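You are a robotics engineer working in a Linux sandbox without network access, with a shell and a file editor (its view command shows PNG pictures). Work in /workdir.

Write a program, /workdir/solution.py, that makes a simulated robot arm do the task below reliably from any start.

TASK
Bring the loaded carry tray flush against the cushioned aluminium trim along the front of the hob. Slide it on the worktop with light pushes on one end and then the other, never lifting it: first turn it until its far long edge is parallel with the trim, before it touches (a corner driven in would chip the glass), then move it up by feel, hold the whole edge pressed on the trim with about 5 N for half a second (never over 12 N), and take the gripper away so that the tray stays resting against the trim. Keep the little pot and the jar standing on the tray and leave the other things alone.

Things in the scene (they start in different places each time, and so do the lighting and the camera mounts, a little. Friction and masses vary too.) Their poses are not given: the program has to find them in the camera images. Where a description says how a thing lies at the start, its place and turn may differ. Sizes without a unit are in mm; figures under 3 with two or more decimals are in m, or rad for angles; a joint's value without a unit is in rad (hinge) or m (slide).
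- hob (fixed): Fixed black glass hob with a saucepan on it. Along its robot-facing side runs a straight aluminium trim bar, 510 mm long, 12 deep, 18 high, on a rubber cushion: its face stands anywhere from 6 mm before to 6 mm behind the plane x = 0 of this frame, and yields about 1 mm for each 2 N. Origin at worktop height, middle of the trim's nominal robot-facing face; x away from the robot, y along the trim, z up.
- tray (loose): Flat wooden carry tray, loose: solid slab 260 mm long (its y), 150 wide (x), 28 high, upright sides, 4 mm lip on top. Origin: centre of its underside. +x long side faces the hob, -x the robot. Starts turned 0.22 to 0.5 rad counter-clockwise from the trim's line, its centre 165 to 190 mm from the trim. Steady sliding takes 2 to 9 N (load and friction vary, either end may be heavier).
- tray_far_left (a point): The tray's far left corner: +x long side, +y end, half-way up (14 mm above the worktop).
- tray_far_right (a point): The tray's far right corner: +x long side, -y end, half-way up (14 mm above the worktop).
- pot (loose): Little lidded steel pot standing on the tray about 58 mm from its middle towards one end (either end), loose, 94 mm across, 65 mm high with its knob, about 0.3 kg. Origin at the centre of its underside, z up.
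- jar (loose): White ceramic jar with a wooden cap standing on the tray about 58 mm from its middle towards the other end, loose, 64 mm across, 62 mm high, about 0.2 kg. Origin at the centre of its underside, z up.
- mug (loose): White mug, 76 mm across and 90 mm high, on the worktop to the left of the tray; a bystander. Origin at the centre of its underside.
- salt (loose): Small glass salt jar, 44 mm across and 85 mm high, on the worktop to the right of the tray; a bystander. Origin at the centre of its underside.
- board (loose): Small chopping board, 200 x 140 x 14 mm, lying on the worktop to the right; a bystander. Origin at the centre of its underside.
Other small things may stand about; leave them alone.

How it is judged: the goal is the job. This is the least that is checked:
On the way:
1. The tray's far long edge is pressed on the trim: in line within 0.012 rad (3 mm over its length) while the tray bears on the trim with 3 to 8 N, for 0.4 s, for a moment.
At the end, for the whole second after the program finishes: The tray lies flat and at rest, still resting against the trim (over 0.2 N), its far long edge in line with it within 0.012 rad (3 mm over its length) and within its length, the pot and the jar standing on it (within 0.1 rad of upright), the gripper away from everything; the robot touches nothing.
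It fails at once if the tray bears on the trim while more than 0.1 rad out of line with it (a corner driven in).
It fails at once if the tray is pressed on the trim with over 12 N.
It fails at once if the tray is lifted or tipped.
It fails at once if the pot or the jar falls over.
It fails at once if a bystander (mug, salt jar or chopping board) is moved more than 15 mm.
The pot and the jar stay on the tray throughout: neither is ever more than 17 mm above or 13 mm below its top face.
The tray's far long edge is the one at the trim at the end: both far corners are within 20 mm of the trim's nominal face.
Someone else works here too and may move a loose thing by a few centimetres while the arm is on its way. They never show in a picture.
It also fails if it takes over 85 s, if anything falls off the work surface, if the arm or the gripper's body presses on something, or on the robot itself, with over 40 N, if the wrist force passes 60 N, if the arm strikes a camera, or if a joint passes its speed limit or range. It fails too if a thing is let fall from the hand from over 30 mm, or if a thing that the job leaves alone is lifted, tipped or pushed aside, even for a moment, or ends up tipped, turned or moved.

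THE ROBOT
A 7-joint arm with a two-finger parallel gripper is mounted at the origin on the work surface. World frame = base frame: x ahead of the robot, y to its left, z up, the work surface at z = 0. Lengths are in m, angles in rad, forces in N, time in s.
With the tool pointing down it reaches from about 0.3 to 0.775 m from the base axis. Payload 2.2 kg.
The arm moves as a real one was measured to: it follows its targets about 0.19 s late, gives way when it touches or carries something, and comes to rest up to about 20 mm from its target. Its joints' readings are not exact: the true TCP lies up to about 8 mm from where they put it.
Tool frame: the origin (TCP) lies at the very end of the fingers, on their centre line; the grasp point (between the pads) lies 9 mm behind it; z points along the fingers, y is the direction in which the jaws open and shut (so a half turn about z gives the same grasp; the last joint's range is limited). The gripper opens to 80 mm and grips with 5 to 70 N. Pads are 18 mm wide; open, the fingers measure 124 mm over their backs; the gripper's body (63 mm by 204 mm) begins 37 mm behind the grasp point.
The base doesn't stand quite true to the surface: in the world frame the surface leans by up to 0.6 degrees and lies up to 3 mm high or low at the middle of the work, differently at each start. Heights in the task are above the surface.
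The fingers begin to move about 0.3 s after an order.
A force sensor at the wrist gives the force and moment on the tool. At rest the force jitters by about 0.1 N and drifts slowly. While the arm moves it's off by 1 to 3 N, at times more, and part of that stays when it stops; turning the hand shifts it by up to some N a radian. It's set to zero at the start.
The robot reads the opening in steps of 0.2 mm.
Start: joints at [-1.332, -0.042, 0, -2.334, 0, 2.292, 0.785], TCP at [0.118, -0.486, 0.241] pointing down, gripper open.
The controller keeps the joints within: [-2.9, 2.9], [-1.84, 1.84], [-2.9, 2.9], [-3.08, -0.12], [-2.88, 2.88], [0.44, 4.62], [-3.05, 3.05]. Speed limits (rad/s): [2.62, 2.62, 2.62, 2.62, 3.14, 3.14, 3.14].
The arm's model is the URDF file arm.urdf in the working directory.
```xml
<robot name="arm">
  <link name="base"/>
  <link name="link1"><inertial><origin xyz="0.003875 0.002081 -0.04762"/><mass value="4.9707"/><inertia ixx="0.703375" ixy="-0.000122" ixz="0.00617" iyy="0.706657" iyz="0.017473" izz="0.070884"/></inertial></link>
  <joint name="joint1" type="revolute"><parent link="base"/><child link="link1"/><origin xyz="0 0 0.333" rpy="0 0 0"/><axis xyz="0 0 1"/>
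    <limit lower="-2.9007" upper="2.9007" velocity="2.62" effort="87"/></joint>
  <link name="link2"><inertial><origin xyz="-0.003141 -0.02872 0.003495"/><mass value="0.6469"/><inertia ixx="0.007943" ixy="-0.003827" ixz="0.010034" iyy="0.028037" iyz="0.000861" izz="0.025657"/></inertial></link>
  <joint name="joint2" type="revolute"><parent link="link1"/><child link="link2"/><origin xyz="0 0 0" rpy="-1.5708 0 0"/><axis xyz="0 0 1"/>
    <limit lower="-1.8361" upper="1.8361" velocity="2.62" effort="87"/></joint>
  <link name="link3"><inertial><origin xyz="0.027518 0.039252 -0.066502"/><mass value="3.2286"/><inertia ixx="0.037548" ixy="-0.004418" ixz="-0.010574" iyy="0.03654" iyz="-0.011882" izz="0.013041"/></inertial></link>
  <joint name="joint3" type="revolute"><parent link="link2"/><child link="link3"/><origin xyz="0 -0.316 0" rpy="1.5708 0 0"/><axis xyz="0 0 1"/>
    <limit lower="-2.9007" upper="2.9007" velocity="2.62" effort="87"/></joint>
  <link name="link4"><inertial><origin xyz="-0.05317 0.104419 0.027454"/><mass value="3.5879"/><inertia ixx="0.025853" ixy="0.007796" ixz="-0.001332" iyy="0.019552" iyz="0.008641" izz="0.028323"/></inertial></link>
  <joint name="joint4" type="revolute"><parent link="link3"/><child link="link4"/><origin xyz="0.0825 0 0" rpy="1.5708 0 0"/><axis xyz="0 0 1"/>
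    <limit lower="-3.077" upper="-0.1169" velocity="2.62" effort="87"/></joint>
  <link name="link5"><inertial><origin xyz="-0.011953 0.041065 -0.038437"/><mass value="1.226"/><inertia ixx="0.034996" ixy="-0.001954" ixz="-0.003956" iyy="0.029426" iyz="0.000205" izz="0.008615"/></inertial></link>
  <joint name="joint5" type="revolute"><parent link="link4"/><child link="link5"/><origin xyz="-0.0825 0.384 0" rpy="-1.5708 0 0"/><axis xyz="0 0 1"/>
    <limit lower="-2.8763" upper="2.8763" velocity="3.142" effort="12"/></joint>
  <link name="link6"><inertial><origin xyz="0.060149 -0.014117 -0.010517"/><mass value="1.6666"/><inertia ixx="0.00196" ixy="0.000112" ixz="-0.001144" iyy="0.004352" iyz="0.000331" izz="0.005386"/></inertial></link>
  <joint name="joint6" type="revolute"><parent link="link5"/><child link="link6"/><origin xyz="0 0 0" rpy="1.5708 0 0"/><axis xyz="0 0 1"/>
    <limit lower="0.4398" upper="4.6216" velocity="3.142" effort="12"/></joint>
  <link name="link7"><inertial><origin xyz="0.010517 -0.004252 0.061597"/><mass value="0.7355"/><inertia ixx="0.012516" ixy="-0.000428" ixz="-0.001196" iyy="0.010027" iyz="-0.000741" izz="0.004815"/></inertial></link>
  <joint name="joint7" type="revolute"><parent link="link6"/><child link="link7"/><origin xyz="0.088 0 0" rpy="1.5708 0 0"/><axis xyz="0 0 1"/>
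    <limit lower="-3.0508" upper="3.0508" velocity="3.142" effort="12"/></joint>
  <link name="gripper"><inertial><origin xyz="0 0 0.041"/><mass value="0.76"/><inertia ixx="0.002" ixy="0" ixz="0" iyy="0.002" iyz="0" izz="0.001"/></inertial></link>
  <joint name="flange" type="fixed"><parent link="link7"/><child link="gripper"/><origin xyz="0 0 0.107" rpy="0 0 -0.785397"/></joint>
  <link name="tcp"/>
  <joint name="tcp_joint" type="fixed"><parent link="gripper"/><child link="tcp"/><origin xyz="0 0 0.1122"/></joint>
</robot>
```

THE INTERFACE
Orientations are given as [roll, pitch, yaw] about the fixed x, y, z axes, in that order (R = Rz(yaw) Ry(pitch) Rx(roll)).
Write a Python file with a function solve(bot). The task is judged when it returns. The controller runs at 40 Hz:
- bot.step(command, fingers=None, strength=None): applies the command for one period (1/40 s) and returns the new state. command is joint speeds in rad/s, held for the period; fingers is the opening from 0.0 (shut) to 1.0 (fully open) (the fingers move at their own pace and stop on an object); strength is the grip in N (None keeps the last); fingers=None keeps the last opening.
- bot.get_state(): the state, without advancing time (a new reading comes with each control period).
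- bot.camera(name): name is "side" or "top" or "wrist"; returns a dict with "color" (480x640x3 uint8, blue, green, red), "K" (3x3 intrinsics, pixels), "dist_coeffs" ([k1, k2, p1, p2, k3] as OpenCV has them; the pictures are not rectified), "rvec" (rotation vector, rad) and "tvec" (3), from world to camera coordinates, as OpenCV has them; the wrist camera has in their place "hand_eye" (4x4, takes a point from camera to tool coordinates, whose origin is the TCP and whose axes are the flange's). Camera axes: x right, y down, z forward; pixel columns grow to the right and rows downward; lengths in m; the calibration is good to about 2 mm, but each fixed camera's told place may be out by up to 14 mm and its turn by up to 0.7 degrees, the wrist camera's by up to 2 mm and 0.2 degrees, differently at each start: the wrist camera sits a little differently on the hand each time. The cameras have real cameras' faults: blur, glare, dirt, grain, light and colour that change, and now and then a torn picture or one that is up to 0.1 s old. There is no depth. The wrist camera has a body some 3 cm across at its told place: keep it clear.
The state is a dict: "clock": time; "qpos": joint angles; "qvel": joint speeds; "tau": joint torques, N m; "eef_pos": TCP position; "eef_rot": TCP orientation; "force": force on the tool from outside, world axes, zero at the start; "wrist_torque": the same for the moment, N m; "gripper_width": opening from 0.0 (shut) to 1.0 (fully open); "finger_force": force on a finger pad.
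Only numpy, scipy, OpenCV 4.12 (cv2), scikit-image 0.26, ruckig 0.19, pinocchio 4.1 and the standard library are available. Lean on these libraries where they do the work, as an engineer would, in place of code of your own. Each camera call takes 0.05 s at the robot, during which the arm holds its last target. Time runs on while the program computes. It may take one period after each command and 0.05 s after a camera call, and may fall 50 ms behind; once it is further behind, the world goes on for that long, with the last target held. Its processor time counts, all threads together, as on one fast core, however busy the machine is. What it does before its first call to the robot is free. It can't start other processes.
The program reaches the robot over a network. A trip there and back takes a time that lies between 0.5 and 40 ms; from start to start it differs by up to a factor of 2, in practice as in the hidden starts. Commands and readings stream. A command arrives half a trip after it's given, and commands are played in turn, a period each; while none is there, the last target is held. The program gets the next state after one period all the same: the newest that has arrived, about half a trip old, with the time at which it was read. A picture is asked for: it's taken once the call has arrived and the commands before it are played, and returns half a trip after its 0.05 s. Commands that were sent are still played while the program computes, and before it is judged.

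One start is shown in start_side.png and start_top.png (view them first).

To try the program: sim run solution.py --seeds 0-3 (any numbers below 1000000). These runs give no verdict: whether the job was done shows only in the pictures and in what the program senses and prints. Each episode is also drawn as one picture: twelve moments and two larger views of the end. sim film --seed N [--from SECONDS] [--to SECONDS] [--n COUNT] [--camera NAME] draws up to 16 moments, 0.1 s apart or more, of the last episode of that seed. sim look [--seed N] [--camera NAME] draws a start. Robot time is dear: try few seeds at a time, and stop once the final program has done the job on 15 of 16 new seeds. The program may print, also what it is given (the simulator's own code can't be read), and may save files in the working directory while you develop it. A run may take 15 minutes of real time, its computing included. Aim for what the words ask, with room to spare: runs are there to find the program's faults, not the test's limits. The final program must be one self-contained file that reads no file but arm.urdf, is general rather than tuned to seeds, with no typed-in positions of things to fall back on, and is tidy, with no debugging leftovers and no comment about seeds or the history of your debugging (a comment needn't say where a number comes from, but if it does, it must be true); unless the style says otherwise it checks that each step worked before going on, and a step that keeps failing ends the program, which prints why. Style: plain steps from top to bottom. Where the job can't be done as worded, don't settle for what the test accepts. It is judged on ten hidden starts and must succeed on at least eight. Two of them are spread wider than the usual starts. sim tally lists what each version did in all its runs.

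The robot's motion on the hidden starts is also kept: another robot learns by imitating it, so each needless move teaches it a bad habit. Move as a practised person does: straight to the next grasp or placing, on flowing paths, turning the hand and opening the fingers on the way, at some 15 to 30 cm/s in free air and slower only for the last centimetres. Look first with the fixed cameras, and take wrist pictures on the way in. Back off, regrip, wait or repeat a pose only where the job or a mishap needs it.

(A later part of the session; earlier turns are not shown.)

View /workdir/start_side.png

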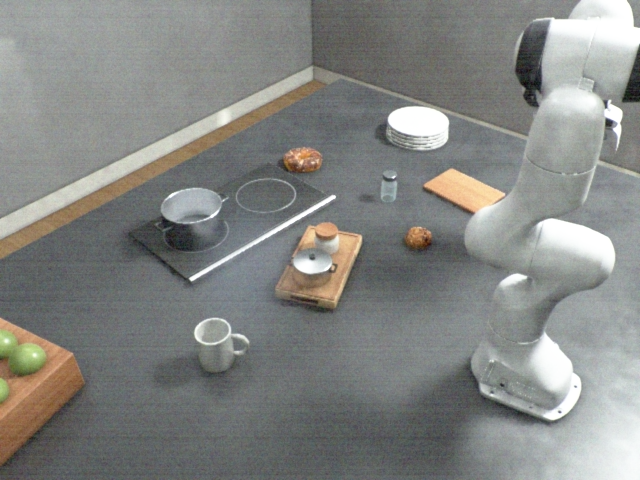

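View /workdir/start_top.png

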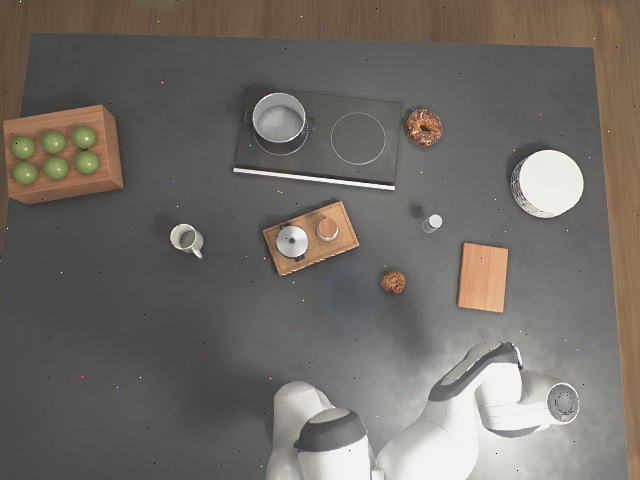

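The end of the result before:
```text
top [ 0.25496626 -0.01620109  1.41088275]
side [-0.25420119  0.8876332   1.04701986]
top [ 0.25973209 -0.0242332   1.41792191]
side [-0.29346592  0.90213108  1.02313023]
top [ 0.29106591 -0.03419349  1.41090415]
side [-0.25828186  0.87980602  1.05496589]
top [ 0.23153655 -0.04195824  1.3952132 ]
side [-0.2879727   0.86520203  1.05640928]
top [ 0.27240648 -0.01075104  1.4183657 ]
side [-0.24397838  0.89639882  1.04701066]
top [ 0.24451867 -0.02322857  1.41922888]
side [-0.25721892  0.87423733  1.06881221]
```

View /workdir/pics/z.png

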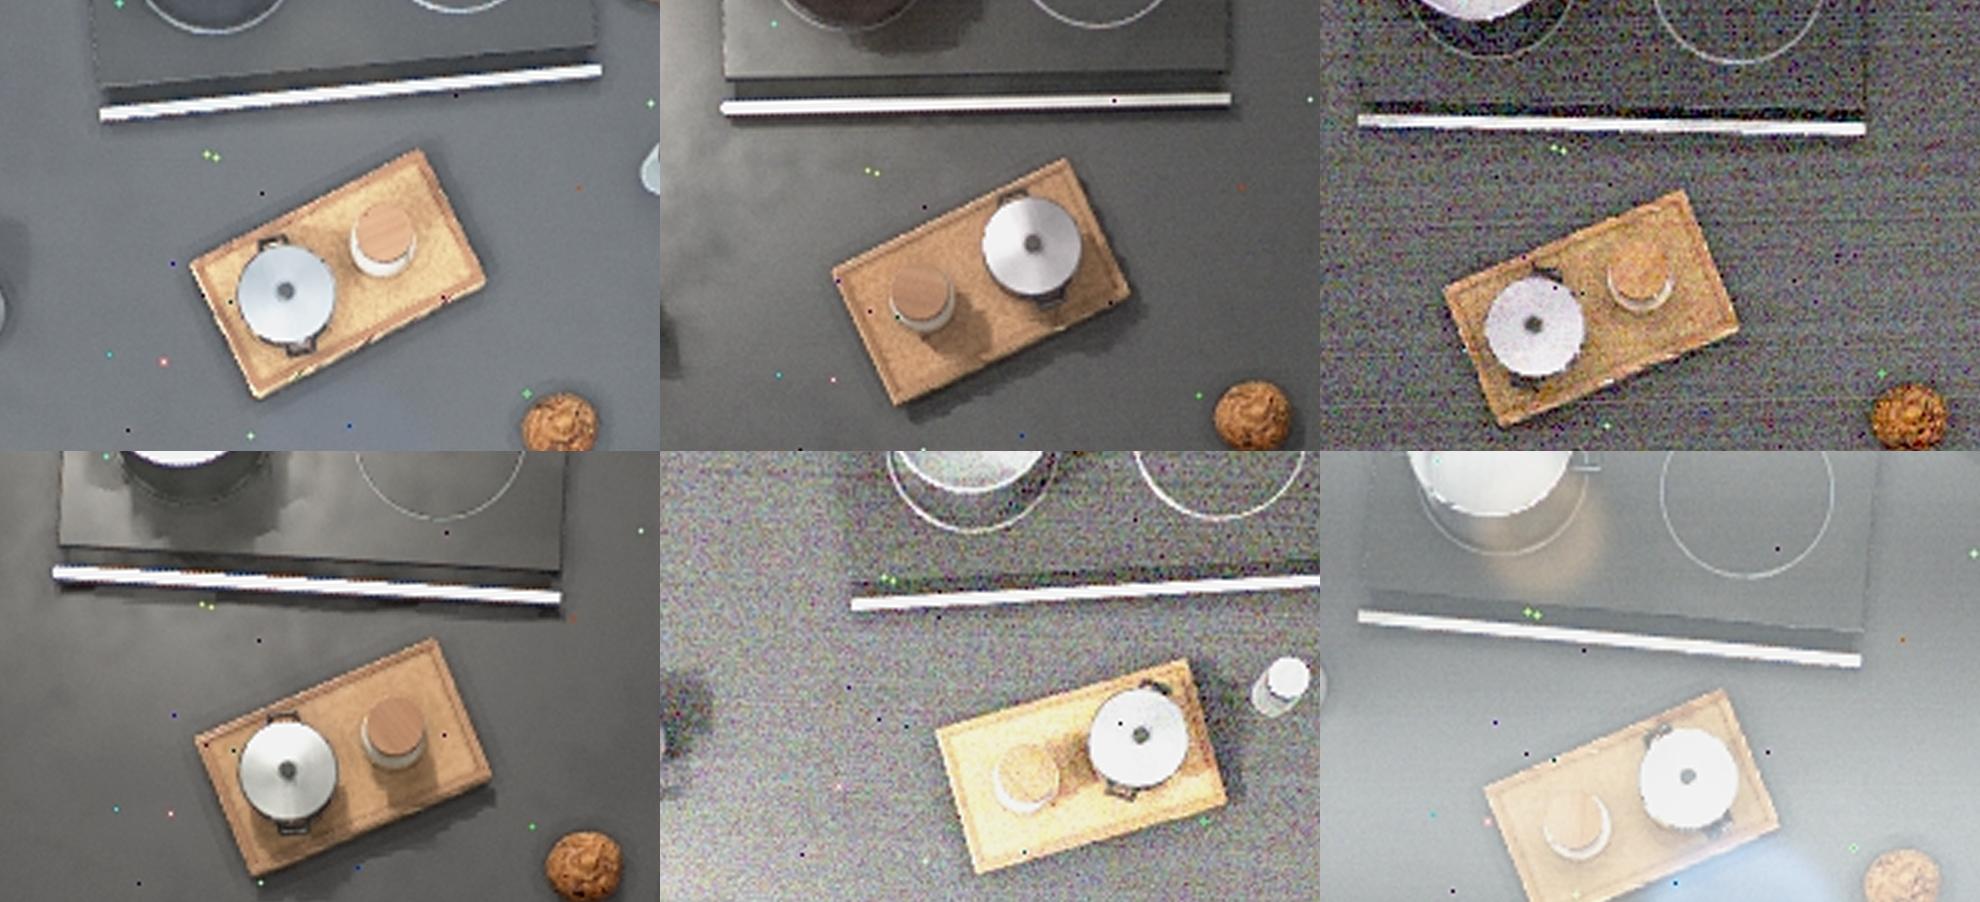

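```bash
cd /workdir; cat > vis.py <<'E'
import cv2
import numpy as np
from scipy.optimize import least_squares
cv2.setNumThreads(1)
TRAY_L, TRAY_W, TRAY_H = 0.260, 0.150, 0.032
TRIM_L, TRIM_D, TRIM_H = 0.510, 0.012, 0.018

def place(pose, points):
    """Points of the level frame pose = (x, y, z, yaw), in the world."""
    c, s = np.cos(pose[3]), np.sin(pose[3])
    return np.asarray(points) @ np.array([[c, s, 0], [-s, c, 0], [0, 0, 1]]) + pose[:3]

def local(pose, points):
    """World points in the level frame pose = (x, y, z, yaw)."""
    return place([0, 0, 0, -pose[3]], np.asarray(points) - pose[:3])

class View:
    def __init__(self, shot, tool=None):
        self.image = cv2.medianBlur(shot["color"], 3).astype(np.float32)
        self.K, self.dist = np.array(shot["K"], float), np.array(shot["dist_coeffs"], float)
        if tool is None:
            self.R = cv2.Rodrigues(np.array(shot["rvec"], float))[0].T
            self.eye = -self.R @ np.ravel(shot["tvec"])
        else:
            camera = tool @ np.array(shot["hand_eye"])
            self.R, self.eye = camera[:3, :3], camera[:3, 3]

    def project(self, points):
        p = (points - self.eye) @ self.R
        uv = cv2.projectPoints(p.reshape(-1, 3), np.zeros(3), np.zeros(3), self.K, self.dist)[0]
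        return uv.reshape(*points.shape[:-1], 2)

    def plan(self, frame, shape, cell):
        """The picture as a map of a level plane: rows along the frame's x, columns along its y."""
        axes = place([0, 0, 0, frame[3]], [[0, cell, 0], [cell, 0, 0]])
        to_camera = self.R.T @ np.column_stack([*axes, frame[:3] - self.eye])
        u, v = cv2.initUndistortRectifyMap(self.K, self.dist, np.linalg.inv(to_camera), np.eye(3), shape[::-1], cv2.CV_32FC1)
        return cv2.remap(self.image, u, v, cv2.INTER_LINEAR, borderMode=cv2.BORDER_REPLICATE)

CELL = 0.004
def best_match(feature, frame, turns, score):
    rows, cols = feature.shape
    best = (-np.inf, None)
    for turn in turns:
        M = cv2.getRotationMatrix2D((cols / 2, rows / 2), np.degrees(turn), 1)
        turned = cv2.warpAffine(feature, M, (cols, rows), flags=cv2.INTER_LINEAR | cv2.WARP_INVERSE_MAP)
        _, value, _, at = cv2.minMaxLoc(score(turned))
        if value > best[0]:
            col, row = M @ [*at, 1]
            best = (value, np.append(place(frame, [row * CELL, col * CELL, 0]), frame[3] + turn))
    return best

def spot_trim(view):
    frame = np.array([0.40, -0.55, TRIM_H, 0])
    grey = view.plan(frame, (130, 275), CELL).min(axis=2)
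    ridge = np.clip(grey - np.maximum(np.roll(grey, 3, 0), np.roll(grey, -3, 0)), -10, 40)
    value, bar = best_match(ridge, frame, np.arange(-0.4, 0.4, 0.0125), lambda m: cv2.blur(m, (127, 1)))
    return np.append(place(bar, [-TRIM_D / 2, 0, -TRIM_H]), bar[3]), value

def spot_tray(view, trim):
    frame = np.append(place(trim, [-0.42, -0.34, TRAY_H]), trim[3])
    plan = view.plan(frame, (115, 170), CELL)
    warm = plan[..., 2] - plan[..., 0]
    warm = np.clip(warm - np.median(warm), 0, 35)
    def rim(m):
        inner, whole, outer = (cv2.boxFilter(m, -1, (65 + k, 37 + k), normalize=False) for k in (-8, 0, 8))
        return (2 * whole - inner - outer) / 750
    value, tray = best_match(warm, frame, np.arange(-0.2, 0.85, 0.025), rim)
    return tray - [0, 0, TRAY_H, 0], value
E
cat > t1.py <<'E'
from vis import *
import pickle,glob,os,time
np.set_printoptions(precision=4,suppress=True)
for f in sorted(glob.glob('data/cap_*.pkl'),key=os.path.getmtime):
    d=pickle.load(open(f,'rb'));t=time.time();v=View(d['top'][0])
    tr,a=spot_trim(v);ty,b=spot_tray(v,tr)
    print(tr,round(a),ty,round(b),local(tr,ty[:3]),round(ty[3]-tr[3],3),round(time.time()-t,3))
E
python3 t1.py
cat > probe_body.py <<'E'
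import pinocchio as pin, pickle
from scipy.spatial.transform import Rotation as Rot
DT=.025
model=pin.buildModelFromUrdf('arm.urdf');data=model.createData();F=model.getFrameId('tcp')
def fk(q):
    pin.framesForwardKinematics(model,data,q);return data.oMf[F].homogeneous.copy()
def ik(q,p):
    R=Rot.from_euler('ZYX',[p[3],-p[4],np.pi]).as_matrix()
    for _ in range(3):
        T=fk(q);J=pin.computeFrameJacobian(model,data,q,F,pin.LOCAL_WORLD_ALIGNED)
        e=np.r_[p[:3]-T[:3,3],pin.log3(R@T[:3,:3].T),-q[2]]
        q=q+np.linalg.solve(np.vstack([J,np.eye(7)[2]]),e)
    return q
def solve(bot):
    log=[];shots=[]
    top=bot.camera('top');v=View(top);trim,_=spot_trim(v);tray,_=spot_tray(v,trim)
    s=bot.get_state();S={'q':s['qpos'].copy(),'p':np.r_[s['eef_pos'],s['eef_rot'][2],-s['eef_rot'][1]]}
    def go(p,T,lin=False):
        p0=S['p'].copy();n=int(T/DT)
        for i in range(1,n+1):
            u=i/n;u=u if lin else u**3*(10-15*u+6*u*u)
            S['p']=p0+(p-p0)*u;q=ik(S['q'],S['p']);s=bot.step((q-S['q'])/DT);S['q']=q
            log.append(dict(s,ref=S['p'],qref=q))
    def shot(n):
        a=bot.get_state();c=bot.camera(n);b=bot.get_state();shots.append((n,c,a,b));print(n,a['clock'],b['clock'])
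    go(np.r_[tray[0]-.04,tray[1]-.02,.23,trim[3],.45],3);go(S['p'],1);shot('wrist')
    c=place(tray,[-.075-.03,.105,0])+place([0,0,0,trim[3]],[-.008,-.05,0])
    go(np.r_[c[:2],.12,trim[3],.45],1.5);go(S['p'],1);shot('wrist');shot('top');shot('side')
    go(np.r_[c[:2],.045,trim[3],.45],1);go(S['p'],1);shot('wrist')
    e=S['p'][:3]-bot.get_state()['eef_pos'];print(e)
    go(np.r_[c[:2]+e[:2],.016+e[2],trim[3],.45],1);go(S['p'],1);shot('wrist')
    d=np.r_[place([0,0,0,tray[3]],[1,0,0]),0,0]
    go(S['p']+d*(.03+.24*(tray[3]-trim[3])),4,True);go(S['p'],1.5);shot('wrist');shot('top');shot('side')
    go(S['p']+d*.01,2,True);go(S['p'],2);shot('wrist')
    go(S['p']-d*.025,2,True);go(S['p'],1);shot('wrist');shot('top');shot('side')
    pickle.dump((log,shots,top),open('data/probe_%06d.pkl'%(int(abs(top['tvec'][0])*1e9)%1000000),'wb'))
E
cat vis.py probe_body.py > probe.py; sim run probe.py --seeds 1
```

```text
[ 0.7041 -0.0222  0.      0.0875] 40 [ 0.5238 -0.0075  0.      0.4625] 26 [-0.1783  0.0304  0.    ] 0.375 0.042
[ 0.7454  0.0608  0.     -0.1125] 40 [0.5739 0.0868 0.     0.2625] 23 [-0.1733  0.0066  0.    ] 0.375 0.034
[ 0.7162 -0.023   0.     -0.0875] 40 [ 0.5395 -0.0364  0.      0.2125] 25 [-0.1748 -0.0288  0.    ] 0.3 0.027
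[0.694 0.014 0.    0.   ] 40 [0.5165 0.0111 0.     0.45  ] 26 [-0.1775 -0.0029  0.    ] 0.45 0.036
[ 0.7283 -0.0682  0.     -0.0875] 40 [ 0.5525 -0.0251  0.      0.3625] 26 [-0.1789  0.0276  0.    ] 0.45 0.033
[ 0.6933  0.1161  0.     -0.0625] 40 [0.5165 0.1142 0.     0.1875] 26 [-0.1764 -0.013   0.    ] 0.25 0.027
[ 0.671   0.0417  0.     -0.025 ] 40 [0.4909 0.0593 0.     0.4   ] 24 [-0.1805  0.0131  0.    ] 0.425 0.03
[ 0.6633  0.0259  0.     -0.05  ] 40 [ 0.4919 -0.0133  0.      0.4   ] 27 [-0.1692 -0.0477  0.    ] 0.45 0.029
[0.7204 0.1132 0.     0.05  ] 40 [0.5349 0.0966 0.     0.3   ] 25 [-0.1861 -0.0073  0.    ] 0.25 0.027
[ 0.6557 -0.1144  0.      0.05  ] 40 [ 0.4834 -0.0898  0.      0.275 ] 25 [-0.1709  0.0331  0.    ] 0.225 0.03
[ 0.6605 -0.1264  0.     -0.075 ] 40 [ 0.4763 -0.094   0.      0.275 ] 27 [-0.1861  0.0185  0.    ] 0.35 0.031
[ 0.6095  0.0426  0.     -0.0875] 40 [0.445  0.0176 0.     0.4125] 27 [-0.1617 -0.0392  0.    ] 0.5 0.032
seed 1: ran (25.25 s, 0.07 s of it while the program computed)
  peaks (forces smoothed over 0.04 s; joint_speed as a share of its limit): {'wrist_N': 8.24, 'joint_speed': 0.91}
  printed:
    wrist 4.0583 4.125
    wrist 6.625 6.6917
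    top 6.6917 6.75
    side 6.75 6.8083
    wrist 8.8083 8.875
    [-0.00185111  0.00937054 -0.0005188 ]
    wrist 10.875 10.9417
    wrist 16.4417 16.5083
    top 16.5083 16.5667
    side 16.5667 16.625
    wrist 20.625 20.6917
    wrist 23.6917 23.7583
    top 23.7583 23.8167
    side 23.8167 23.875
seed 1 drawn, picture: /workdir/pics/film_13_1.png
1 run
```

```bash
cd /workdir; python3 -c "import matplotlib; print('mpl')"; cat > t2.py <<'E'
import pickle,glob,os,cv2,numpy as np
np.set_printoptions(precision=1,suppress=True,linewidth=200)
log,shots,top=pickle.load(open(sorted(glob.glob('data/probe_*'),key=os.path.getmtime)[-1],'rb'))
ims=[s[1]['color'] for s in shots][:12]
cv2.imwrite('pics/p.png',np.vstack([np.hstack(ims[i:i+3]) for i in range(0,12,3)]))
for l in log[::8]:
    print('%.2f'%l['clock'],l['ref'][:3]*1e3,(l['eef_pos']-l['ref'][:3])*1e3,(l['qpos']-l['qref'])*1e3,l['force'],round(l['wrist_torque'][2],3))
print(log[500]['qpos'].round(2).tolist())
E
python3 t2.py
```

View /workdir/pics/p.png

```text
0.08 [ 118.1 -485.4  237.5] [ 0.  0. -0.] [-0.1  0.   0.1 -0.1  0.  -0.   0. ] [-0.  -0.  -0.1] 0.007
0.28 [ 119.5 -483.7  237.4] [-1.4 -1.7 -0. ] [-3.5  4.6  0.1  5.9  0.  -3.2  1.8] [ 0.  -0.1 -0. ] -0.005
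0.48 [ 126.5 -475.   237.3] [ -7.6 -10.2   0.1] [-20.2  27.    0.4  35.5  -0.  -19.   10.9] [-0.2  0.   0.2] 0.001
0.68 [ 141.7 -455.8  237. ] [-14.5 -24.5  -2.3] [-42.9  73.1   0.6  87.4  -0.9 -45.4  27.5] [-0.2 -0.2 -0.5] -0.007
0.88 [ 166.3 -425.1  236.5] [-20.6 -39.3  -5.5] [-69.3 118.    1.3 130.2  -4.2 -60.4  39.4] [-0.5 -0.4 -0.3] 0.006
1.08 [ 199.5 -383.6  235.8] [-26.  -51.1  -5.7] [-100.   143.3    2.3  152.7  -11.4  -70.5   46.3] [-0.8 -0.2  0.4] -0.005
1.28 [ 239.5 -333.4  235. ] [-29.8 -58.6  -4.7] [-132.3  146.2    3.8  151.   -22.1  -75.3   48. ] [0.4 0.3 0.4] -0.011
1.48 [ 283.9 -277.9  234.1] [-32.  -61.1  -3.8] [-158.8  122.1    5.3  125.4  -29.5  -78.8   44.3] [0.7 0.6 0.7] 0.001
1.68 [ 329.4 -220.9  233.2] [-32.9 -58.7  -2.6] [-169.4   70.1    6.2   81.9  -31.   -85.5   41.9] [-0.1  0.6  0. ] 0.0
1.88 [ 373.  -166.3  232.3] [-32.9 -52.6  -1.1] [-159.     6.7    6.4   32.2  -37.2  -90.7   52.7] [-0.2  1.6  1.4] 0.013
2.08 [ 411.5 -118.   231.5] [-32.3 -43.9   2. ] [-133.7  -50.3    6.3  -11.8  -51.9  -89.3   75. ] [1.1 2.1 0.1] 0.039
2.28 [442.7 -79.  230.8] [-32.6 -33.2   2.7] [-103.6  -84.4    6.3  -50.7  -69.7  -68.    95.9] [0.8 1.6 0.9] 0.038
2.48 [464.9 -51.2 230.4] [-28.4 -23.4   1.9] [-74.5 -81.8   6.3 -61.1 -77.3 -45.2 100. ] [ 0.6  1.4 -0.2] 0.051
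2.68 [477.9 -34.9 230.1] [-19.4 -14.1   0.9] [-47.8 -56.3   6.3 -46.1 -65.6 -28.3  81.5] [0.3 0.7 0.5] 0.029
2.88 [483.2 -28.4 230. ] [-10.6  -6.   -0.8] [-25.5 -27.8   6.3 -25.4 -43.6 -16.5  52.5] [-0.1  1.4  0.3] 0.04
3.08 [483.8 -27.5 230. ] [-5.2 -1.5 -1.9] [-13.6  -9.8   6.3 -10.9 -28.3 -11.1  31.8] [0.1 1.1 0.1] 0.028
3.28 [483.8 -27.5 230. ] [-4.1 -1.2 -2. ] [-12.6  -6.4   6.4  -7.6 -26.  -10.7  26.9] [0.  1.1 0.3] 0.016
3.48 [483.8 -27.5 230. ] [-4.1 -1.2 -1.9] [-12.6  -6.4   6.3  -7.5 -26.  -10.7  26.5] [-0.   1.1  0.3] 0.008
3.68 [483.8 -27.5 230. ] [-4.1 -1.1 -2. ] [-12.5  -6.4   6.4  -7.6 -25.9 -10.7  26.5] [0.  1.  0.3] 0.018
3.88 [483.8 -27.5 230. ] [-4.1 -1.2 -2. ] [-12.5  -6.4   6.3  -7.6 -26.  -10.7  26.5] [0.1 1.  0.2] 0.007
4.15 [483.8 -27.5 230. ] [-4.1 -1.2 -1.9] [-12.6  -6.5   6.3  -7.5 -26.  -10.7  26.4] [-0.   1.   0.2] 0.024
4.35 [481.  -27.1 227.1] [-1.3 -1.6  1. ] [-15.6  -6.4   6.3   2.3 -35.  -20.6  33.1] [-0.2  1.2  0.3] 0.021
4.55 [469.  -25.2 214.4] [10.7 -3.4 12.5] [-29.2  -5.4   6.3  42.1 -70.2 -58.5  58.9] [0.6 1.  0.7] 0.015
4.75 [447.6 -21.8 191.9] [23.7 -4.6 23. ] [ -59.2   -9.6    6.3   72.3 -170.6  -93.1  135. ] [0.9 1.  1.1] 0.002
4.95 [421.9 -17.7 164.8] [27.8 -4.7 26.4] [-122.1  -43.2    6.4   15.6 -501.4  -88.4  412.8] [-0.   0.3  0.1] 0.006
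5.15 [398.8 -14.  140.4] [25.  -1.  27.1] [ -51.1  -84.8    6.4 -100.1 -742.4  -33.7  663.9] [-0.5  0.8  0.2] 0.034
5.35 [384.2 -11.7 125.1] [24.4 -0.5 26.5] [  37.6  -71.8    5.8  -79.2 -593.6   -4.   585.4] [0.5 0.  0.9] 0.039
5.55 [379.5 -10.9 120.1] [12.6 -7.3 12.8] [  22.6  -31.1    1.8  -32.  -302.1    3.2  251.7] [ 0.   0.8 -0. ] 0.033
5.75 [379.4 -10.9 120. ] [  9.8 -10.9   5.5] [   3.8   -5.7    1.3  -13.4 -217.5    3.3  144.2] [-0.1  1.1  0. ] -0.002
5.95 [379.4 -10.9 120. ] [ 11.2 -10.5   5.3] [   3.8   -1.8    1.4   -8.6 -213.8    3.4  142.3] [-0.3  1.2  0.1] 0.008
6.15 [379.4 -10.9 120. ] [ 11.4 -10.4   5.5] [   3.8   -1.8    1.4   -8.1 -213.5    3.3  142.3] [-0.3  0.9  0.3] 0.019
6.35 [379.4 -10.9 120. ] [ 11.4 -10.5   5.5] [   3.8   -1.8    1.3   -8.1 -213.3    3.3  142.3] [-0.4  0.9  0.2] 0.018
6.55 [379.4 -10.9 120. ] [ 11.4 -10.5   5.5] [   3.8   -1.8    1.3   -8.1 -213.3    3.4  142.3] [-0.3  1.   0.3] 0.013
6.93 [379.4 -10.9 118.8] [ 11.4 -10.5   6.7] [   7.9   -6.3    1.3  -11.6 -231.     5.2  163.5] [-0.4  1.1  0.3] 0.012
7.13 [379.4 -10.9 105.2] [ 9.6 -8.7 19.1] [  47.7  -51.6    1.4  -38.1 -352.5   30.1  320.9] [-0.2  1.2  1. ] 0.014
7.33 [379.4 -10.9  79. ] [ 4.  -7.6 34.3] [  66.9 -105.6    1.3  -47.3 -362.2   68.   344.2] [-0.5  1.1  1.2] 0.034
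7.53 [379.4 -10.9  54.9] [  1.2 -10.1  33.1] [  35.4 -107.     1.4  -41.1 -285.4   61.3  239. ] [-0.3  0.7  0.1] 0.031
7.73 [379.4 -10.9  45.3] [ -0.2 -10.7  15.5] [  12.2  -51.7    1.4  -24.5 -232.3   28.7  166.3] [-0.3  0.6  0.6] 0.012
7.93 [379.4 -10.9  45. ] [-0.3 -9.5  1.5] [   8.    -3.9    1.3   -5.9 -213.9   12.8  144.3] [-0.   0.6 -0. ] 0.018
8.13 [379.4 -10.9  45. ] [ 1.4 -9.4  0.4] [   8.     2.9    1.3    0.6 -212.9   12.8  143.9] [0.2 1.  0.6] 0.025
8.33 [379.4 -10.9  45. ] [ 1.9 -9.4  0.5] [   8.1    2.9    1.4    1.4 -212.8   12.8  143.9] [0.1 1.  0.4] 0.026
8.53 [379.4 -10.9  45. ] [ 1.9 -9.4  0.5] [   8.     2.9    1.4    1.4 -212.7   12.8  143.9] [0.  0.9 0.6] 0.014
8.73 [379.4 -10.9  45. ] [ 1.8 -9.4  0.5] [   8.     2.9    1.3    1.4 -212.7   12.8  143.9] [0.1 1.  0.4] 0.014
9.00 [379.4 -10.8  44.5] [ 1.9 -9.5  1. ] [   8.1    1.5    1.4    1.1 -214.7   13.9  146. ] [0.  0.9 0.6] 0.02
9.20 [379.   -9.1  39.2] [  2.1 -10.9   6.3] [   8.6  -14.7    1.4   -1.9 -231.1   26.6  163.6] [0.1 0.9 0.7] 0.014
9.40 [378.4  -5.8  28.9] [  2.6 -11.7  14.1] [   8.2  -39.6    1.3   -7.9 -241.7   40.   174.3] [-0.2  1.   0.2] 0.013
9.60 [377.8  -2.8  19.4] [  1.2 -10.4  14.4] [   6.3  -43.9    1.4  -13.1 -234.8   35.8  165.3] [-0.1  1.4  0.7] 0.023
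9.80 [377.6  -1.6  15.6] [-0.3 -8.4  7.6] [   5.2  -24.1    1.3   -9.7 -220.1   22.   149.6] [-0.4  0.7  0.7] 0.013
10.00 [377.5  -1.6  15.5] [-0.5 -7.5  2.1] [   5.1   -5.9    1.3   -2.6 -212.8   15.3  142.3] [-0.1  0.9 -0.2] 0.02
10.20 [377.5  -1.6  15.5] [ 0.2 -7.5  1.7] [   5.2   -3.3    1.3   -0.  -212.4   15.4  142.2] [0.2 0.8 0.4] 0.028
10.40 [377.5  -1.6  15.5] [ 0.4 -7.5  1.7] [   5.2   -3.3    1.3    0.3 -212.4   15.4  142.1] [0.1 0.9 0.2] 0.016
10.60 [377.5  -1.6  15.5] [ 0.4 -7.5  1.7] [   5.1   -3.3    1.4    0.3 -212.4   15.3  142.2] [0.1 0.7 0.2] 0.003
10.80 [377.5  -1.6  15.5] [ 0.4 -7.5  1.7] [   5.1   -3.3    1.4    0.4 -212.4   15.4  142.2] [-0.   0.8  0.2] 0.032
11.07 [380.9   0.1  15.5] [-2.9 -9.2  1.8] [   0.8   -8.6    1.4  -10.5 -217.1    9.7  143. ] [-0.1  0.8  0.2] 0.014
11.27 [386.3   2.8  15.5] [ -4.6 -11.5   2.7] [  -5.7  -16.2    1.3  -21.1 -219.     0.5  140.6] [-0.1  0.7  0.1] 0.018
11.47 [391.6   5.5  15.5] [ -3.7 -13.7   3.2] [ -11.9  -19.     1.3  -24.7 -219.2   -8.8  137.2] [0.3 0.7 0.1] 0.018
11.67 [397.    8.1  15.5] [ -3.  -14.5   2.8] [ -14.4  -18.6    1.3  -27.1 -219.3  -18.   136.1] [-0.4  0.3 -0. ] 0.001
11.87 [402.4  10.8  15.5] [ -2.3 -14.    2.3] [ -13.7  -18.2    1.4  -29.5 -219.6  -27.4  136.9] [-0.4  0.7  0.4] 0.031
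12.07 [407.8  13.5  15.5] [ -1.8 -14.1   2. ] [ -13.5  -18.1    1.4  -31.6 -219.8  -34.3  137.3] [0.1 0.7 0.2] 0.022
12.27 [413.1  16.2  15.5] [ -1.7 -14.6   2.1] [ -13.4  -18.6    1.4  -32.2 -220.   -35.   137.7] [-0.1  1.1  0.1] 0.015
12.47 [418.5  18.9  15.5] [ -1.6 -15.1   2.2] [ -12.9  -19.     1.3  -32.6 -220.3  -35.1  138.4] [-0.3  1.1  0.7] 0.015
12.67 [423.9  21.5  15.5] [ -3.1 -16.    2. ] [ -12.8  -19.7    1.4  -34.5 -221.3  -31.3  138.3] [-2.7  0.   2.8] 0.049
12.87 [429.2  24.2  15.5] [ -8.2 -18.7   2.4] [ -15.6  -26.     1.3  -44.7 -223.   -25.1  135.4] [-4.5 -0.3  2.5] 0.141
13.07 [434.6  26.9  15.5] [-10.6 -19.    2.5] [ -14.2  -29.6    1.4  -51.3 -224.7  -25.1  135.2] [-4.7  0.1  2.7] 0.199
13.27 [440.   29.6  15.5] [-11.3 -18.5   2.6] [  -9.9  -31.     1.3  -53.6 -234.4  -24.3  138.4] [-4.9  1.2  2.9] 0.29
13.47 [445.3  32.2  15.5] [-11.8 -18.5   2.8] [  -7.3  -32.4    2.1  -55.5 -245.8  -23.8  140.6] [-5.5  1.1  3.3] 0.365
13.67 [450.7  34.9  15.5] [-12.  -18.7   3. ] [  -5.9  -33.4    3.5  -57.  -258.4  -23.6  142.4] [-5.3  1.7  3.1] 0.396
13.87 [456.1  37.6  15.5] [-12.  -19.1   3.1] [  -4.6  -34.2    4.7  -58.1 -272.3  -23.6  144.5] [-5.5  2.1  2.6] 0.423
14.07 [461.4  40.3  15.5] [-11.6 -20.2   3. ] [  -3.6  -33.8    5.   -58.2 -287.9  -24.5  146.7] [-5.7  1.9  2.9] 0.428
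14.27 [466.8  42.9  15.5] [-11.3 -21.8   2.7] [  -3.   -32.8    5.2  -57.9 -305.4  -25.   149. ] [-5.6  2.2  2.8] 0.443
14.47 [472.2  45.6  15.5] [-10.9 -23.5   2.6] [  -2.2  -32.3    5.6  -57.7 -325.5  -25.3  152.1] [-5.8  3.   2.1] 0.445
14.67 [477.6  48.3  15.5] [-10.6 -25.4   2.5] [  -1.2  -32.1    5.9  -57.6 -348.6  -25.4  156. ] [-5.3  2.5  2. ] 0.365
14.87 [482.9  51.   15.5] [-12.7 -28.4   1.9] [  -0.4  -32.6    5.9  -60.5 -373.5  -21.6  166.8] [-7.   2.3  2.4] -0.004
15.07 [484.9  52.   15.5] [-10.4 -29.6   1.3] [   0.2  -26.2    5.9  -50.2 -384.9  -14.7  157.1] [-6.6  1.3  2.3] -0.128
15.27 [484.9  52.   15.5] [ -8.  -29.7   1. ] [   0.2  -20.5    5.9  -40.2 -385.    -9.3  148.9] [-7.   1.5  2.5] -0.159
15.47 [484.9  52.   15.5] [ -7.9 -29.7   1.1] [   0.2  -20.3    5.9  -39.8 -385.    -8.7  147.9] [-6.9  1.5  2.3] -0.122
15.67 [484.9  52.   15.5] [ -7.9 -29.8   1.1] [   0.1  -20.3    5.8  -39.8 -385.    -8.7  147.8] [-7.   1.4  2.3] -0.145
15.87 [484.9  52.   15.5] [ -7.9 -29.8   1. ] [   0.1  -20.3    5.9  -39.9 -385.    -8.7  147.8] [-6.9  1.4  2.3] -0.127
16.07 [484.9  52.   15.5] [ -7.9 -29.7   1. ] [   0.1  -20.3    5.9  -39.8 -385.    -8.7  147.8] [-7.   1.5  2.3] -0.13
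16.27 [484.9  52.   15.5] [ -7.9 -29.8   1. ] [   0.1  -20.2    5.9  -39.9 -385.    -8.8  147.8] [-7.   1.5  2.3] -0.136
16.65 [485.1  52.   15.5] [ -8.  -29.8   1.1] [   0.2  -20.5    5.9  -40.2 -385.6   -8.9  148.5] [-6.9  1.5  2.3] -0.14
16.85 [485.9  52.5  15.5] [ -9.  -30.3   1. ] [   0.5  -22.1    5.8  -43.4 -391.1  -10.2  152.8] [-7.2  1.4  2.2] -0.138
17.05 [486.8  52.9  15.5] [-10.  -30.9   1. ] [   0.8  -23.2    5.9  -45.8 -396.7   -9.7  154.2] [-7.8  1.8  2.6] -0.126
17.25 [487.7  53.4  15.5] [-10.7 -31.4   0.9] [   1.1  -23.9    5.9  -47.4 -402.2   -9.4  154.8] [-6.7  1.3  1.3] -0.162
17.45 [488.6  53.8  15.5] [ -9.3 -31.6   0.6] [   1.5  -21.8    5.9  -44.1 -408.2  -10.6  154.9] [-6.6  1.2  2.1] -0.189
17.65 [489.5  54.3  15.5] [ -9.  -32.1   0.5] [   2.   -21.1    5.8  -43.2 -414.4  -10.9  155.4] [-6.8  1.1  1.9] -0.187
17.85 [490.4  54.7  15.5] [ -9.1 -32.5   0.3] [   2.5  -20.8    5.8  -43.4 -420.7  -11.1  156. ] [-6.4  1.5  1.9] -0.179
18.05 [491.3  55.2  15.5] [ -9.1 -33.1   0.2] [   3.   -20.5    5.6  -43.2 -427.4  -11.4  156.4] [-6.6  1.5  1.8] -0.177
18.25 [492.2  55.6  15.5] [ -9.1 -33.5   0. ] [   3.6  -20.1    5.5  -43.  -434.2  -11.6  157. ] [-6.4  1.1  2. ] -0.179
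18.45 [493.1  56.1  15.5] [ -9.  -34.1  -0.2] [   4.2  -19.7    5.3  -42.8 -441.2  -11.8  157.5] [-6.8  1.3  1.7] -0.176
18.65 [493.9  56.4  15.5] [ -8.9 -34.7  -0.3] [   4.7  -19.1    5.1  -42.2 -447.7  -11.9  157. ] [-6.5  1.3  1.4] -0.179
18.85 [493.9  56.4  15.5] [ -8.2 -34.7  -0.5] [   4.8  -17.3    4.9  -39.3 -447.6  -10.9  151.7] [-6.2  1.3  1.5] -0.187
19.05 [493.9  56.4  15.5] [ -8.  -34.8  -0.5] [   4.7  -17.     4.9  -38.8 -447.6  -10.5  150.9] [-6.3  1.2  1.4] -0.176
19.25 [493.9  56.4  15.5] [ -8.1 -34.8  -0.5] [   4.7  -17.     4.9  -38.8 -447.7  -10.4  150.8] [-6.4  1.   1.6] -0.185
19.45 [493.9  56.4  15.5] [ -8.  -34.8  -0.5] [   4.7  -17.     4.9  -38.8 -447.6  -10.4  150.8] [-6.4  0.9  1.5] -0.182
19.65 [493.9  56.4  15.5] [ -8.1 -34.8  -0.5] [   4.7  -17.     4.9  -38.8 -447.6  -10.5  150.8] [-6.3  1.1  1.4] -0.183
19.85 [493.9  56.4  15.5] [ -8.1 -34.8  -0.5] [   4.7  -17.     4.9  -38.8 -447.7  -10.4  150.8] [-6.4  1.1  1.5] -0.181
20.05 [493.9  56.4  15.5] [ -8.1 -34.8  -0.5] [   4.7  -17.1    4.9  -38.8 -447.6  -10.4  150.8] [-6.4  1.1  1.5] -0.173
20.25 [493.9  56.4  15.5] [ -8.1 -34.8  -0.5] [   4.7  -17.     4.9  -38.8 -447.6  -10.5  150.8] [-6.3  1.   1.4] -0.18
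20.45 [493.9  56.4  15.5] [ -8.1 -34.8  -0.5] [   4.7  -17.     4.9  -38.8 -447.6  -10.4  150.8] [-6.3  1.1  1.4] -0.176
20.72 [493.6  56.3  15.5] [ -7.8 -34.6  -0.5] [   4.5  -16.5    4.9  -37.8 -445.3  -10.   148.3] [-6.4  1.   1.4] -0.175
20.92 [491.4  55.2  15.5] [ -5.6 -33.5  -0.5] [   3.   -12.2    4.9  -29.9 -427.8   -6.3  129.5] [-6.5  1.2  1.4] -0.155
21.12 [489.1  54.1  15.5] [ -3.3 -32.5  -0.5] [   1.8   -8.     4.8  -21.9 -411.6   -2.4  112.2] [-6.4  1.3  1.3] -0.149
21.32 [486.9  53.   15.5] [ -1.  -31.5  -0.5] [   0.8   -3.6    4.7  -13.6 -398.     1.6   96.4] [-7.   2.2  1.6] -0.045
21.52 [484.7  51.8  15.5] [  1.2 -31.1  -0.7] [   0.     1.1    4.7   -5.5 -392.4    5.6   81.9] [-5.3  3.4  0.4] 0.092
21.72 [482.4  50.7  15.5] [  3.5 -30.7  -0.8] [  -0.4    5.8    4.8    2.5 -389.9    9.6   71.5] [-4.8  3.1  0.6] 0.102
21.92 [480.2  49.6  15.5] [  5.8 -30.8  -0.8] [  -0.8   10.     4.8   10.1 -391.7   13.6   70.6] [-3.8  2.7  0.5] 0.075
22.12 [478.   48.5  15.5] [  8.1 -30.7  -0.8] [  -1.    14.3    4.8   17.8 -393.7   17.6   70.7] [-2.5  2.4  0.1] 0.07
22.32 [475.7  47.4  15.5] [ 10.4 -30.6  -0.9] [  -1.    18.6    4.8   25.4 -395.6   21.7   70.9] [-1.4  1.6  0.3] 0.062
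22.52 [473.5  46.3  15.5] [ 12.6 -30.8  -0.9] [  -0.8   22.9    4.3   33.  -397.4   25.8   70.9] [-0.5  1.2  0.4] 0.028
22.72 [471.5  45.3  15.5] [ 14.2 -31.4  -1.1] [  -0.6   26.6    3.1   38.9 -399.6   29.4   71.6] [-0.1  1.2  0.3] 0.026
22.92 [471.5  45.3  15.5] [ 12.7 -32.1  -1.8] [  -0.6   26.6    2.9   35.7 -405.5   29.3   77.4] [0.2 1.4 0.4] 0.036
23.12 [471.5  45.3  15.5] [ 12.4 -32.2  -2. ] [  -0.6   26.6    2.9   35.1 -405.8   29.2   77.7] [0.1 1.4 0.5] 0.035
23.32 [471.5  45.3  15.5] [ 12.4 -32.1  -2. ] [  -0.6   26.7    2.9   35.2 -405.8   29.2   77.6] [-0.   1.4  0.4] 0.036
23.52 [471.5  45.3  15.5] [ 12.4 -32.1  -2. ] [  -0.6   26.7    2.9   35.2 -405.8   29.2   77.6] [0.1 1.4 0.5] 0.041
[0.05, 0.41, 0.0, -2.41, 2.85, 3.01, -2.16]
Traceback (most recent call last):
  File "<string>", line 1, in <module>
    import matplotlib; print('mpl')
    ^^^^^^^^^^^^^^^^^
ModuleNotFoundError: No module named 'matplotlib'
```

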